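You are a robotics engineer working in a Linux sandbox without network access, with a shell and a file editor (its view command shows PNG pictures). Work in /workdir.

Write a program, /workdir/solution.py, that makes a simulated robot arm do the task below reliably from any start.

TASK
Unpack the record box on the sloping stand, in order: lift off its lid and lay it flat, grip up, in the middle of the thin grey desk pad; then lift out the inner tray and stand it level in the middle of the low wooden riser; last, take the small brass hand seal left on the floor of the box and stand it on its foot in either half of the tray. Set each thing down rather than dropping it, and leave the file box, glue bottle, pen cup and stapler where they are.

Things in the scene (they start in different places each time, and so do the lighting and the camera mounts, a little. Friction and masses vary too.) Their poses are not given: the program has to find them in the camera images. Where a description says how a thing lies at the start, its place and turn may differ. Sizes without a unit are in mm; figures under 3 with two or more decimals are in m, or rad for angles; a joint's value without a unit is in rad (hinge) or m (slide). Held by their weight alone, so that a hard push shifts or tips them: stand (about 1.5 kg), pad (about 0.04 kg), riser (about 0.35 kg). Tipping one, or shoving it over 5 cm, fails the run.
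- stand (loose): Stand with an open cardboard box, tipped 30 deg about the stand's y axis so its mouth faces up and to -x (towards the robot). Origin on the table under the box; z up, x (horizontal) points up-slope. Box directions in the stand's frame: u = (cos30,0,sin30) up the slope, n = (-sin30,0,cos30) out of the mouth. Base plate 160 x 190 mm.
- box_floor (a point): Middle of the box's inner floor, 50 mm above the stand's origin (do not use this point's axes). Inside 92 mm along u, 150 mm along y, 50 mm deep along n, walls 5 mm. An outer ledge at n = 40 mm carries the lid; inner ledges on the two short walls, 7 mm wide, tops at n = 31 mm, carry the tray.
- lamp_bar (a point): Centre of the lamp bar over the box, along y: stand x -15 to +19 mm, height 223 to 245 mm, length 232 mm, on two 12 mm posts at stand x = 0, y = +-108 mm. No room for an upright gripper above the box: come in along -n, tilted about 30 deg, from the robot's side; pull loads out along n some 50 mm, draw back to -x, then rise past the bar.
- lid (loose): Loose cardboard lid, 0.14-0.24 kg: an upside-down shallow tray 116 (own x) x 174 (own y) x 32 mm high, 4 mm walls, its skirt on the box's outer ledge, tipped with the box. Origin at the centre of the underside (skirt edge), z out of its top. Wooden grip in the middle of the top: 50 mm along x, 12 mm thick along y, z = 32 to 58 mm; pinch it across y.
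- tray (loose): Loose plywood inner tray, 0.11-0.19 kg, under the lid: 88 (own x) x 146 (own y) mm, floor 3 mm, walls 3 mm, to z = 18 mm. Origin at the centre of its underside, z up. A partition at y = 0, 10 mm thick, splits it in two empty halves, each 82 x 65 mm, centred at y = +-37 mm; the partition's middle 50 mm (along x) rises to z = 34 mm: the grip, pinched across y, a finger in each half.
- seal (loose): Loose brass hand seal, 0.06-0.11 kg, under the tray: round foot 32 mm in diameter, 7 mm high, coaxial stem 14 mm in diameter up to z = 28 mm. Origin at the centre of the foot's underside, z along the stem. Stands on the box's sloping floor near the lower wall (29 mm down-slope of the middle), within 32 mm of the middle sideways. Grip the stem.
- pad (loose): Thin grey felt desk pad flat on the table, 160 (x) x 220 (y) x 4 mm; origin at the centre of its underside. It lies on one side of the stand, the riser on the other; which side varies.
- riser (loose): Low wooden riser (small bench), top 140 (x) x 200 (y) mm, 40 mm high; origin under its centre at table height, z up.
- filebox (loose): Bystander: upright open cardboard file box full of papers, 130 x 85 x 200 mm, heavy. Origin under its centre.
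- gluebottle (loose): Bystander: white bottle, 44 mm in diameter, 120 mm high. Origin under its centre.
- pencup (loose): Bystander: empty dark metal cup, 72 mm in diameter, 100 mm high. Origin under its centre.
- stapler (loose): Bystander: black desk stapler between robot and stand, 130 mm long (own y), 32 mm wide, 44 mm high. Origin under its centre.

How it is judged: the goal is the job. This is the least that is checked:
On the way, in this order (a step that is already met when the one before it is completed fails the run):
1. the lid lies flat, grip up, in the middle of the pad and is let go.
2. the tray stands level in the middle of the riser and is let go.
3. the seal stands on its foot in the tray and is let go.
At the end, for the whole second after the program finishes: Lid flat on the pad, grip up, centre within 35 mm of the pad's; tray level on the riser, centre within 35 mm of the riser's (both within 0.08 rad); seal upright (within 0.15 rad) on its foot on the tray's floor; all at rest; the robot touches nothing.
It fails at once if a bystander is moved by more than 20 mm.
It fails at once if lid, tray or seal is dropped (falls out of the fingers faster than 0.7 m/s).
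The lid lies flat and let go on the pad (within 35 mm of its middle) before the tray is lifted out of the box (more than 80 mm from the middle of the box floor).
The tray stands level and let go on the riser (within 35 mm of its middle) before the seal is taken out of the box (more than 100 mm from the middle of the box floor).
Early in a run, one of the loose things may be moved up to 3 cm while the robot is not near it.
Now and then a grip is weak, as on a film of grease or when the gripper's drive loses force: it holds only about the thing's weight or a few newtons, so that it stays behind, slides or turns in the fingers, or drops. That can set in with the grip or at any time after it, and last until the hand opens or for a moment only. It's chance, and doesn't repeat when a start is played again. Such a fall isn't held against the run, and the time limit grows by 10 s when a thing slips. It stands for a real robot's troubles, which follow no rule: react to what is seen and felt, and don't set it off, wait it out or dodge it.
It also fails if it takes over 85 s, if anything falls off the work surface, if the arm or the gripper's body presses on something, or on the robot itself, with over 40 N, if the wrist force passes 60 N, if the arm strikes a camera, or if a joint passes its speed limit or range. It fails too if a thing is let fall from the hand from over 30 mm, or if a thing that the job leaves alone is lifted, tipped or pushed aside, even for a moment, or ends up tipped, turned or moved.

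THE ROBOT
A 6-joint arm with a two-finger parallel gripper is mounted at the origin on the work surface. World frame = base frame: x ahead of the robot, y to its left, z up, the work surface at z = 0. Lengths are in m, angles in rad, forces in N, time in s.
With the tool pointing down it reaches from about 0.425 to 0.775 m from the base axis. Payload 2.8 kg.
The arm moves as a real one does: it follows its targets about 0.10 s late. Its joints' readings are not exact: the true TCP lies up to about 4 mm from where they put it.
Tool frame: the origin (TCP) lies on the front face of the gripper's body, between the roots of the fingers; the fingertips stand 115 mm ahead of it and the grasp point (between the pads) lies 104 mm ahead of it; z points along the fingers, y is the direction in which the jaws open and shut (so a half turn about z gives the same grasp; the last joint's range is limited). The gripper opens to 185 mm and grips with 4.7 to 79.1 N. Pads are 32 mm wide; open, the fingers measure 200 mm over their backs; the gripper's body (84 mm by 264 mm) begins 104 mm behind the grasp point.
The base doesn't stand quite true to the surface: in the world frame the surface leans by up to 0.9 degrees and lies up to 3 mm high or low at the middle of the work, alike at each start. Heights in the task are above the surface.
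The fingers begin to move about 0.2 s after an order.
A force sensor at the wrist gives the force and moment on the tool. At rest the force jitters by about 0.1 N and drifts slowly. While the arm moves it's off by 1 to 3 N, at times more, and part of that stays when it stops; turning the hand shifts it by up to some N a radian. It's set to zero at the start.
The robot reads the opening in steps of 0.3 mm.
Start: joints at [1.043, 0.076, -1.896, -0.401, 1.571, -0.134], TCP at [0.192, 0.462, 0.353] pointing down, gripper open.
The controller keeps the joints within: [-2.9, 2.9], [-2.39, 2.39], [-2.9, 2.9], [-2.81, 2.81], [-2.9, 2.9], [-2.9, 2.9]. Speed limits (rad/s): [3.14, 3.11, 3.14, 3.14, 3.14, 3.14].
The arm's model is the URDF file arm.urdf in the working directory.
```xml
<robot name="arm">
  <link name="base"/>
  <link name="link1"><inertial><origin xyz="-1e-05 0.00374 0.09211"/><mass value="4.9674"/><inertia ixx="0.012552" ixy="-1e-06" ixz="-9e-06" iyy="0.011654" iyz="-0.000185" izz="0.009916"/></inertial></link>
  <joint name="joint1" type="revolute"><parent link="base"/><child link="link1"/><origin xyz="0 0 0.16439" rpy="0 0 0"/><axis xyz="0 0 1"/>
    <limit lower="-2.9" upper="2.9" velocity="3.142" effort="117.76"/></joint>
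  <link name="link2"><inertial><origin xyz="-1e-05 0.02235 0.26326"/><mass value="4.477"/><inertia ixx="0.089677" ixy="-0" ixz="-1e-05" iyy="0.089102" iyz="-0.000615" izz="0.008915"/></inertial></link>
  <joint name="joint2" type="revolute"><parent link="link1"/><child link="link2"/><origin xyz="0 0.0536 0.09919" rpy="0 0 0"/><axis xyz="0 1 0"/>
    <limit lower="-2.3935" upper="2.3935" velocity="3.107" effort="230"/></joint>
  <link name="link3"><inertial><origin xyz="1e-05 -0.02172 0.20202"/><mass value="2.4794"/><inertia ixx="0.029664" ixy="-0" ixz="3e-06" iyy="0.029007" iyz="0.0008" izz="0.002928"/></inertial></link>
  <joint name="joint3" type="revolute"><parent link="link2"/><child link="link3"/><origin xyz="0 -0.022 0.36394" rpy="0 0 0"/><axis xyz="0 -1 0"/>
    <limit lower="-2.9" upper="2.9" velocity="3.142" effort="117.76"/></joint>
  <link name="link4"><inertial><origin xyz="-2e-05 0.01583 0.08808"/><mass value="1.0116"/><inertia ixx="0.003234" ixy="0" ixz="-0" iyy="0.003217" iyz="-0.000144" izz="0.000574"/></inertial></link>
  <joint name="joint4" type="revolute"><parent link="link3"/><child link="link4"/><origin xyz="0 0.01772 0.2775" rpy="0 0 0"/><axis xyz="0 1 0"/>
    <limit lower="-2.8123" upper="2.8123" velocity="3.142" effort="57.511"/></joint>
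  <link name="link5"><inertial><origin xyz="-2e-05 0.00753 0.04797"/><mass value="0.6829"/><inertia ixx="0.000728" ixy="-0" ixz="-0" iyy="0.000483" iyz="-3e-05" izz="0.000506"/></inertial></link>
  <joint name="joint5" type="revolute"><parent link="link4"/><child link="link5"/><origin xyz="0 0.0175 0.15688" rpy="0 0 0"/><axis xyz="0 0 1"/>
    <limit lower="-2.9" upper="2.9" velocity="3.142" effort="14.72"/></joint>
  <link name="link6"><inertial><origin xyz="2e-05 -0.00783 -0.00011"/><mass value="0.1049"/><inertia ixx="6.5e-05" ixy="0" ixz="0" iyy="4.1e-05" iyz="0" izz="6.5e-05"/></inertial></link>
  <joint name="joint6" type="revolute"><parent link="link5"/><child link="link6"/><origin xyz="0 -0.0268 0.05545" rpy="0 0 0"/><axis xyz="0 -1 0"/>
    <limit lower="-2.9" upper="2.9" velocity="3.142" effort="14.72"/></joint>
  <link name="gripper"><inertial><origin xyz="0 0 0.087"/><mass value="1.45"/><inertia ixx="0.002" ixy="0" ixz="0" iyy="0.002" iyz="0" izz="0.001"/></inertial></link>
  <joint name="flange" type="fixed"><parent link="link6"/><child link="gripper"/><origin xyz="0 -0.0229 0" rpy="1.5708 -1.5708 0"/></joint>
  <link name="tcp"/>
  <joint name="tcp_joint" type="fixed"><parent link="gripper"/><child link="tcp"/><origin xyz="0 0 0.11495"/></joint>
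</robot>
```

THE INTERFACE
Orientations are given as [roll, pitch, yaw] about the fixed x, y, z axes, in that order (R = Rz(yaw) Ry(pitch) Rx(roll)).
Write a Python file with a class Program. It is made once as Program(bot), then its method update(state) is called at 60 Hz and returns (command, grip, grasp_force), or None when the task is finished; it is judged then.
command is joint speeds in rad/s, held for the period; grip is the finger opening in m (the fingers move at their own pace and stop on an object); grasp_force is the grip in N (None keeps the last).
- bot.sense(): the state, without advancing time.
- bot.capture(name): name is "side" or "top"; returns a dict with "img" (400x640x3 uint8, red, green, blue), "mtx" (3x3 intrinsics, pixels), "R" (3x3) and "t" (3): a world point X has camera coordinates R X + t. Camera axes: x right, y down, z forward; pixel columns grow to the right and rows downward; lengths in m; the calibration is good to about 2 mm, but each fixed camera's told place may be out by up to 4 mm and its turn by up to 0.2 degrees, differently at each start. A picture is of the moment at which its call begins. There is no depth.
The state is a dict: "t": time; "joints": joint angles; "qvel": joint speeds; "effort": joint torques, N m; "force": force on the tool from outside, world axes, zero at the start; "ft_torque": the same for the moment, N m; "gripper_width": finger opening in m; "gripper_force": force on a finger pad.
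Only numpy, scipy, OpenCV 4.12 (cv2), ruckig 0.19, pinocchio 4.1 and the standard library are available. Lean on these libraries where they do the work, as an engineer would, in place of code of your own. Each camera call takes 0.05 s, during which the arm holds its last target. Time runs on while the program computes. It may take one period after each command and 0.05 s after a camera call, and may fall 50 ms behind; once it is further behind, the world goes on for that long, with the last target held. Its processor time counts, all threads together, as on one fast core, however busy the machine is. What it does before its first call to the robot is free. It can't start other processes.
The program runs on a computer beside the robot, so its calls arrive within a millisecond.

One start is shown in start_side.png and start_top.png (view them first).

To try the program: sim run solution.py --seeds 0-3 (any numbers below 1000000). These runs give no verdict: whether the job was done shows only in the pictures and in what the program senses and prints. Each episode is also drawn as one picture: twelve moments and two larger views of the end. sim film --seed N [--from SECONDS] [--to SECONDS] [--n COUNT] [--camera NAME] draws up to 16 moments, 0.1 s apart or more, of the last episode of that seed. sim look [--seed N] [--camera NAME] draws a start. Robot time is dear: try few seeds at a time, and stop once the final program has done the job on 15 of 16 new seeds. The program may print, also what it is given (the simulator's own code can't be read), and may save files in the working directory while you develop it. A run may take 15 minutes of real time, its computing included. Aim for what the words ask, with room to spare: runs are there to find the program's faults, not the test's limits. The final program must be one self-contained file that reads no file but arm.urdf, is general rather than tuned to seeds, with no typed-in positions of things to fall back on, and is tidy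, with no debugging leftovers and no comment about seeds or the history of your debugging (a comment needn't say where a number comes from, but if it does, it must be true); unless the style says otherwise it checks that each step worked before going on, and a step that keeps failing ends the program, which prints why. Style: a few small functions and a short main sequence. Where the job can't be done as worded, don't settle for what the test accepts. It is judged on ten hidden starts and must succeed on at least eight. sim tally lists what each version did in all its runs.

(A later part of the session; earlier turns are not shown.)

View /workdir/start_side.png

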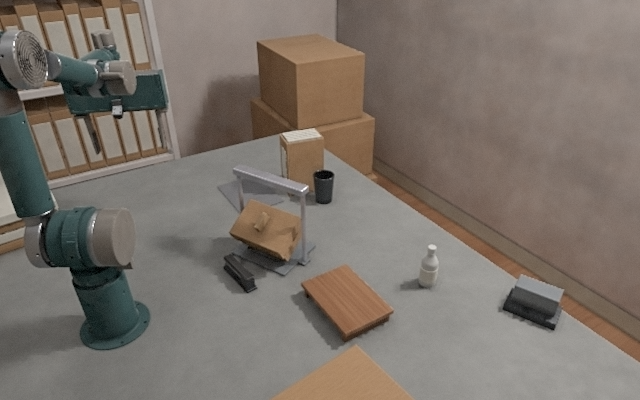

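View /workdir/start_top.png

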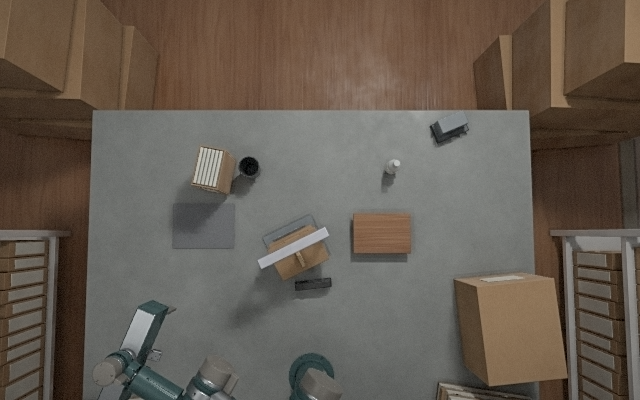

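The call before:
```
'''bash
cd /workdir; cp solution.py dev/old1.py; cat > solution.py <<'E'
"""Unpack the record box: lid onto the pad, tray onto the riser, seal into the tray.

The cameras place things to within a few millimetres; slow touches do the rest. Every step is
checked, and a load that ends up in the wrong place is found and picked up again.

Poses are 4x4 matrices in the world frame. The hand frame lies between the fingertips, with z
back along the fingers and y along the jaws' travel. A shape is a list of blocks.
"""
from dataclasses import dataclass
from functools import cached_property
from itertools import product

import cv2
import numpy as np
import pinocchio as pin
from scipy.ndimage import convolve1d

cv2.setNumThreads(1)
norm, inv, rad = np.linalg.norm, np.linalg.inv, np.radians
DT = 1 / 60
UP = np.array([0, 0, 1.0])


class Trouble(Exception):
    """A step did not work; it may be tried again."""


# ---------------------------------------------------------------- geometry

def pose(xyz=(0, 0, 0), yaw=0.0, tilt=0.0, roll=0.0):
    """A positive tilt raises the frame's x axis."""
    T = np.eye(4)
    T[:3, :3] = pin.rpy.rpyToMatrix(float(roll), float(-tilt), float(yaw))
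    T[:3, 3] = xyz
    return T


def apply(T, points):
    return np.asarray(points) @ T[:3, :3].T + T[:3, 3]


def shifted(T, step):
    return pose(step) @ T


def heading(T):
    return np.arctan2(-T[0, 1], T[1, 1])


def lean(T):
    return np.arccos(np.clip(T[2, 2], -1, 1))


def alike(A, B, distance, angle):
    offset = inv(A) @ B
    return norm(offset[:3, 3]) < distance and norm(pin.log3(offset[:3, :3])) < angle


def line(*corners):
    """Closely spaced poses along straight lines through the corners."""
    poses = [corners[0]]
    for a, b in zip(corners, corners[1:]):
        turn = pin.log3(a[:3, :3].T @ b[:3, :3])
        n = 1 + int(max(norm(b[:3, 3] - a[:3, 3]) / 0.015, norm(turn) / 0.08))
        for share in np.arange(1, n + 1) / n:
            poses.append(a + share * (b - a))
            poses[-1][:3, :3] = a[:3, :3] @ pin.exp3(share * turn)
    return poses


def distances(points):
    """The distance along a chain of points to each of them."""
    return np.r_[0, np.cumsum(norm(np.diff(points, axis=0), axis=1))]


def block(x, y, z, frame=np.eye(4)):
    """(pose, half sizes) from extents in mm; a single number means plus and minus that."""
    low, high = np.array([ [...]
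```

View /workdir/pics/z.png

```text
lid
0.430      --           --        26/ 16/ 16   26/ 16/ 16   22/ 18/ 18   22/ 18/ 18   26/ 16/ 16   26/ 16/ 16   49/  5/  5   49/  5/  5
0.445   22/ 18/ 18   22/ 18/ 18   30/ 14/ 14   34/ 12/ 12   26/ 16/ 16   26/ 16/ 16   30/ 14/ 14   30/ 14/ 14   49/  5/  5   49/  5/  5
0.460   26/ 16/ 16   30/ 14/ 14   38/ 10/ 10   38/ 10/ 10   30/ 14/ 14   30/ 14/ 14   34/ 12/ 12   34/ 12/ 12   49/  5/  5   49/  5/  5
0.490   38/ 10/ 10   38/ 10/ 10   49/  5/  5   49/  5/  5   42/  8/  8   42/  8/  8   42/  8/  8   42/  8/  8   49/  5/  5   49/  5/  5
0.720   49/  5/  5   49/  5/  5   49/  5/  5   49/  5/  5   49/  5/  5   49/  5/  5   49/  5/  5   49/  5/  5   49/  5/  5   49/  5/  5
tray
0.430      --           --        16/ 16/ 16   16/ 16/ 16   12/ 18/ 18   12/ 18/ 18   18/ 14/ 19   18/ 14/ 19   39/  5/  5   39/  5/  5
0.445   14/ 16/ 21   14/ 16/ 21   22/ 12/ 17   24/ 12/ 12   16/ 16/ 16   16/ 16/ 16   22/ 12/ 17   22/ 12/ 17   39/  5/  5   39/  5/  5
0.460   20/ 14/ 14   20/ 14/ 14   28/ 10/ 10   28/ 10/ 10   22/ 12/ 17   22/ 12/ 17   28/ 10/ 10   28/ 10/ 10   39/  5/  5   39/  5/  5
0.490   28/ 10/ 10   28/ 10/ 10   32/  8/  8   39/  5/  5   28/ 10/ 10   28/ 10/ 10   32/  8/  8   32/  8/  8   39/  5/  5   39/  5/  5
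0.720   39/  5/  5   39/  5/  5   39/  5/  5   39/  5/  5   39/  5/  5   39/  5/  5   39/  5/  5   39/  5/  5   39/  5/  5   39/  5/  5
seal
0.430      --           --         8/ 18/ 27    8/ 18/ 27      --           --        12/ 16/ 25   12/ 16/ 25   35/  5/  5   35/  5/  5
0.445    8/ 18/ 27    8/ 18/ 27   12/ 16/ 25   12/ 16/ 16   12/ 16/ 25    8/ 18/ 27   12/ 16/ 25   12/ 16/ 25   35/  5/  5   35/  5/  5
0.460   12/ 16/ 25   12/ 16/ 25   16/ 14/ 14   24/ 10/ 19   12/ 16/ 25   12/ 16/ 25   16/ 14/ 14   16/ 14/ 14   35/  5/  5   35/  5/  5
0.490   16/ 14/ 14   16/ 14/ 14   24/ 10/ 10   28/  8/  8   20/ 12/ 12   20/ 12/ 12   20/ 12/ 12   20/ 12/ 12   35/  5/  5   35/  5/  5
0.720   35/  5/  5   35/  5/  5   35/  5/  5   35/  5/  5   35/  5/  5   35/  5/  5   35/  5/  5   35/  5/  5   35/  5/  5   35/  5/  5
1 3.0083 [np.float32(0.016), np.float32(0.026)] 0.52 True [ 546.2 -404.     2.1][-0.  -0.  -5.3] 0.63
1 5.1833 [np.float32(0.022), np.float32(0.042)] 0.35 True [ 538.2 -411.4    2.1][-0.  -0.  -6.3] 0.47
1 8.8667 [np.float32(0.023), np.float32(0.042)] 0.45 True [ 536.1 -423.7    2.1][-0.  -0.  -5.5] 0.53
1 17.25 [np.float32(0.016), np.float32(0.027)] 0.52 True [ 536.  -411.9    2.1][-0.  -0.  -5.7] 0.54
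8 3.2833 [np.float32(0.015), np.float32(0.016)] 0.56 True [ 511.5 -319.5    2.6][-0.  -0.   3.4] 0.57
8 5.5167 [np.float32(0.021), np.float32(0.022)] 0.55 False [ 505.9 -321.6    2.6][-0.  -0.   2.8] 0.55
8 12.3833 [np.float32(0.015), np.float32(0.016)] 0.58 False [ 505.9 -321.6    2.6][-0.  -0.   2.8] 0.58
8 15.6917 [np.float32(0.021), np.float32(0.023)] 0.56 False [ 505.9 -321.6    2.6][-0.  -0.   2.8] 0.56
9 3.0833 [np.float32(0.016), np.float32(0.017)] 0.65 True [ 364.3 -252.    -0.9][-0.   0.1  6.3] 0.63
9 5.0667 [np.float32(0.024), np.float32(0.024)] 0.64 False [ 364.3 -251.8   -0.9][-0.   0.1  6.2] 0.64
9 8.8667 [np.float32(0.024), np.float32(0.024)] 0.65 False [ 364.3 -251.8   -0.9][-0.   0.1  6.2] 0.65
9 15.8 [np.float32(0.017), np.float32(0.018)] 0.69 False [ 364.3 -251.8   -0.9][-0.   0.1  6.2] 0.69
9 16.2333 [np.float32(0.016), np.float32(0.019)] 0.70 False [ 364.3 -251.8   -0.9][-0.   0.1  6.2] 0.70
0 rise 0.68 [ 494 -400   -2]   3 | file 0.68 [660 380   2]  -8 | stan 0.68 [483  58   1]   6 | pad 0.90 [428 418   2]  -2 |
1 rise 0.73 [516 419   0]  11 | file 0.68 [722 384   2] -14 | stan 0.71 [489 123  -1]  33 | pad 0.50 [ 546 -394    3]  -5 |
2 rise 0.88 [615 355   1]   6 | file 0.77 [830 401   1] -20 | stan 0.74 [654  65   0] -12 | pad 0.73 [ 376 -296    4]  -7 |
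3 rise 0.86 [ 337 -264    0]  -4 | file 0.69 [727 319  -1]  -3 | stan 0.65 [621 -54   1]  -1 | pad 0.83 [531 271   3]  -5 |
4 rise 0.85 [571 284   1]  -9 | file 0.62 [792 303   1] -10 | stan 0.63 [695 -30  -1]  -6 | pad 0.84 [ 360 -214    4]   2 |
5 rise 0.83 [ 546 -362    0] -10 | file 0.75 [717 337   2]  18 | stan 0.74 [479 134   0] -14 | pad 0.72 [426 433   4] -10 |
6 rise 0.77 [ 517 -264    1]   0 | file 0.71 [667 323   2] -12 | stan 0.69 [641 -31  -1] -28 | pad 0.68 [337 252   5]  -2 |
7 rise 0.64 [ 459 -439   -1] -10 | file 0.66 [705 359   0]  11 | stan 0.77 [582 125   0]  -8 | pad 0.78 [467 445   5]  11 |
8 rise 0.88 [380 361   0]  -5 | file 0.67 [689 347   1] -15 | stan 0.69 [545 -15   0]   1 | pad 0.63 [ 493 -324    3]   3 |
9 rise 0.85 [510 377   0]  11 | file 0.75 [710 366   1]  13 | stan 0.65 [627 -70  -4] -11 | pad 0.68 [ 377 -256   -2]   5 |
10 rise 0.83 [ 383 -223    1]  10 | file 0.69 [724 334   1]  -5 | stan 0.70 [ 641 -117    0] -33 | pad 0.86 [505 424   5]   9 |
11 rise 0.82 [ 407 -278    1]  -0 | file 0.64 [718 357   4]  -8 | stan 0.71 [458 121   1]  -3 | pad 0.83 [355 403   6]   1 |
12 rise 0.72 [ 419 -375    0]   9 | file 0.66 [748 415   1] -11 | stan 0.65 [561  61  -3]   9 | pad 0.87 [560 336   4]  -7 |
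13 rise 0.85 [447 196   0]   1 | file 0.77 [590 439   2]   3 | stan 0.65 [703 138   1]  16 | pad 0.62 [ 478 -396    1]   0 |
14 rise 0.80 [504 403   0]  -2 | file 0.67 [714 380   0]  -1 | stan 0.69 [489 -76  -2] -15 | pad 0.88 [ 563 -353    0]  -5 |
15 rise 0.82 [ 534 -296   -1]  10 | file 0.68 [729 360   0]   5 | stan 0.66 [569 145  -2]   8 | pad 0.69 [522 439   2]  10 |
16 rise 0.77 [476 374   2]  -2 | file 0.69 [680 365   3]  20 | stan 0.68 [474 112  -1]  19 | pad 0.78 [ 536 -370    2]  -5 |
17 rise 0.85 [ 430 -241   -1]  -1 | file 0.67 [680 318  -1] -14 | stan 0.62 [623 -16   0]   7 | pad 0.88 [473 332   3]  -7 |
18 rise 0.69 [ 394 -379    1] -11 | file 0.67 [734 323   3]  -6 | stan 0.69 [457 -93   1] -45 | pad 0.69 [536 295   4]   3 |
19 rise 0.83 [ 451 -228    0]  -1 | file 0.70 [737 335   1]  10 | stan 0.68 [648 -42  -2] -13 | pad 0.66 [442 331   0]  10 |
20 rise 0.84 [588 236  -1]  -8 | file 0.41 [637 -83   3]  -7 | stan 0.63 [669 -59  -1]  -6 | pad 0.76 [ 414 -309    3]  -9 |
21 rise 0.88 [553 370  -1] -11 | file 0.78 [730 383   0] -15 | stan 0.70 [ 630 -104   -3] -19 | pad 0.64 [ 477 -360   -1]  -4 |
22 rise 0.79 [538 424   1]   0 | file 0.66 [722 340   0]  -1 | stan 0.70 [495  18   0]  19 | pad 0.79 [ 559 -229    2]   9 |
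23 rise 0.70 [ 485 -403   -3]   8 | file 0.68 [709 323   0]  -9 | stan 0.75 [491  -2  -1] -23 | pad 0.78 [423 266   4]   5 |
24 rise 0.86 [473 403  -1]  -3 | file 0.73 [723 351   0] -13 | stan 0.82 [ 517 -104   -3] -29 | pad 0.76 [ 543 -365   -6]  -7 |
25 rise 0.83 [571 324   1]   1 | file 0.67 [747 308   3] -20 | stan 0.76 [ 555 -137    1] -33 | pad 0.49 [ 477 -407    2]  -4 |
26 rise 0.75 [ 434 -297    0]  10 | file 0.64 [694 336   2]   2 | stan 0.66 [504  31   2]  22 | pad 0.85 [482 453   5]   9 |
27 rise 0.65 [ 460 -421   -2]  -4 | file 0.71 [703 361   0]   2 | stan 0.77 [ 509 -106   -2] -36 | pad 0.71 [518 420  -1]  -2 |
28 rise 0.80 [537 414   1]   3 | file 0.71 [727 370   1]  24 | stan 0.70 [494  81   0]  11 | pad 0.62 [ 457 -320    3] -11 |
29 rise 0.76 [576 312   0]  -5 | file 0.75 [759 374   1] -18 | stan 0.72 [460 -76  -1] -39 | pad 0.79 [ 497 -338    1]  10 |
30 rise 0.83 [388 319   1]  11 | file 0.67 [679 371   2]  -9 | stan 0.61 [654  65  -2]  29 | pad 0.56 [ 406 -345    2]   8 |
31 rise 0.66 [ 523 -436   -4]   1 | file 0.65 [722 342   1]   9 | stan 0.72 [539 -71  -3] -16 | pad 0.70 [506 314  -3]   8 |
32 rise 0.87 [ 573 -310   -1]  -1 | file 0.73 [710 352   0]   4 | stan 0.73 [507 130   1]   7 | pad 0.87 [527 392   3]  -6 |
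33 rise 0.82 [395 369   0]  -4 | file 0.68 [714 334   1]   6 | stan 0.79 [467 -98  -1] -30 | pad 0.45 [ 372 -361    1]  -1 |
34 rise 0.66 [ 462 -410   -1]   3 | file 0.63 [681 343   1]  17 | stan 0.63 [541 132   0]   8 | pad 0.71 [441 432   2]  10 |
35 rise 0.70 [ 388 -330   -1]  -4 | file 0.68 [730 367   1]   4 | stan 0.67 [641 -81  -1]   2 | pad 0.78 [491 296   5]  -9 |
36 rise 0.86 [433 336   3]  -1 | file 0.72 [695 324   3] -13 | stan 0.68 [600 -52   1] -12 | pad 0.65 [ 582 -365    2]   6 |
37 rise 0.86 [383 241   0]  11 | file 0.75 [722 369  -2]  11 | stan 0.70 [656  70   0] -10 | pad 0.64 [ 366 -354    3]  -4 |
38 rise 0.74 [ 488 -371    0]  -7 | file 0.70 [741 345   3]  -4 | stan 0.75 [ 498 -127    1] -20 | pad 0.64 [379 255   5]   7 |
39 rise 0.84 [514 271   1]  -2 | file 0.70 [691 377  -1]   3 | stan 0.70 [689  57  -1] -12 | pad 0.84 [ 492 -253    2]  -9 |
40 rise 0.65 [ 424 -357    3]   1 | file 0.74 [729 349   1]  -5 | stan 0.74 [616 -68   0] -43 | pad 0.94 [465 314   3]  -8 |
41 rise 0.87 [442 289   1]  -8 | file 0.73 [660 396   1]  -1 | stan 0.64 [579  10  -4]  25 | pad 0.71 [ 496 -428    0]  -8 |
42 rise 0.82 [516 377   2]   9 | file 0.65 [709 349   2]  -7 | stan 0.70 [641 -92   1] -15 | pad 0.88 [ 366 -256    2]   3 |
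43 rise 0.70 [ 344 -339    0]  10 | file 0.70 [695 312   2] -10 | stan 0.72 [ 537 -142   -4]  -8 | pad 0.73 [464 434   0]   1 |
44 rise 0.84 [532 308  -1]   1 | file 0.71 [729 378  -2]  17 | stan 0.64 [596 -39  -2]   6 | pad 0.62 [ 521 -368   -1]  -7 |
45 rise 0.88 [456 424   1] -10 | file 0.66 [709 314   0]   0 | stan 0.66 [652 -45   3]   5 | pad 0.69 [ 380 -279    6] -11 |
46 rise 0.86 [ 353 -271    1]  -7 | file 0.73 [669 386   2] -13 | stan 0.70 [ 600 -101    2]   2 | pad 0.82 [415 239   5]  -4 |
47 rise 0.77 [ 480 -322   -1]  -9 | file 0.70 [743 399   0]   0 | stan 0.68 [574 -72  -1]  -4 | pad 0.80 [442 389   4]  -7 |
48 rise 0.64 [ 334 -372    1]  -1 | file 0.65 [812 396   0]  -1 | stan 0.68 [587 -69   1]  -6 | pad 0.92 [574 374   3]  -5 |
49 rise 0.77 [ 472 -348    1] -10 | file 0.72 [683 351   0]  26 | stan 0.66 [542 -75   0]  12 | pad 0.66 [374 367   4] -11 |
50 rise 0.76 [494 330   0] -10 | file 0.67 [686 371   2]   2 | stan 0.69 [665  13  -2]  34 | pad 0.58 [ 374 -356    3]   3 |
51 rise 0.87 [451 442   0] -10 | file 0.75 [678 372   0]  11 | stan 0.67 [ 592 -130   -1] -30 | pad 0.67 [ 364 -242    2]   2 |
52 rise 0.72 [ 461 -370    2]   6 | file 0.67 [717 323   3]   7 | stan 0.68 [593 -29   0] -19 | pad 0.88 [511 315   5] -10 |
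53 rise 0.75 [ 500 -367    0]   4 | file 0.67 [692 333   2]  -6 | stan 0.65 [599  52   0]  23 | pad 0.86 [494 383   4]   7 |
54 rise 0.77 [ 481 -369    1] -11 | file 0.66 [736 350   1] -15 | stan 0.68 [547 -55   0]  14 | pad 0.87 [385 397   4]   4 |
55 rise 0.85 [522 372   1] -11 | file 0.59 [720 316   3] -20 | stan 0.70 [486 -52   0] -12 | pad 0.73 [ 556 -374    5]  -3 |
```

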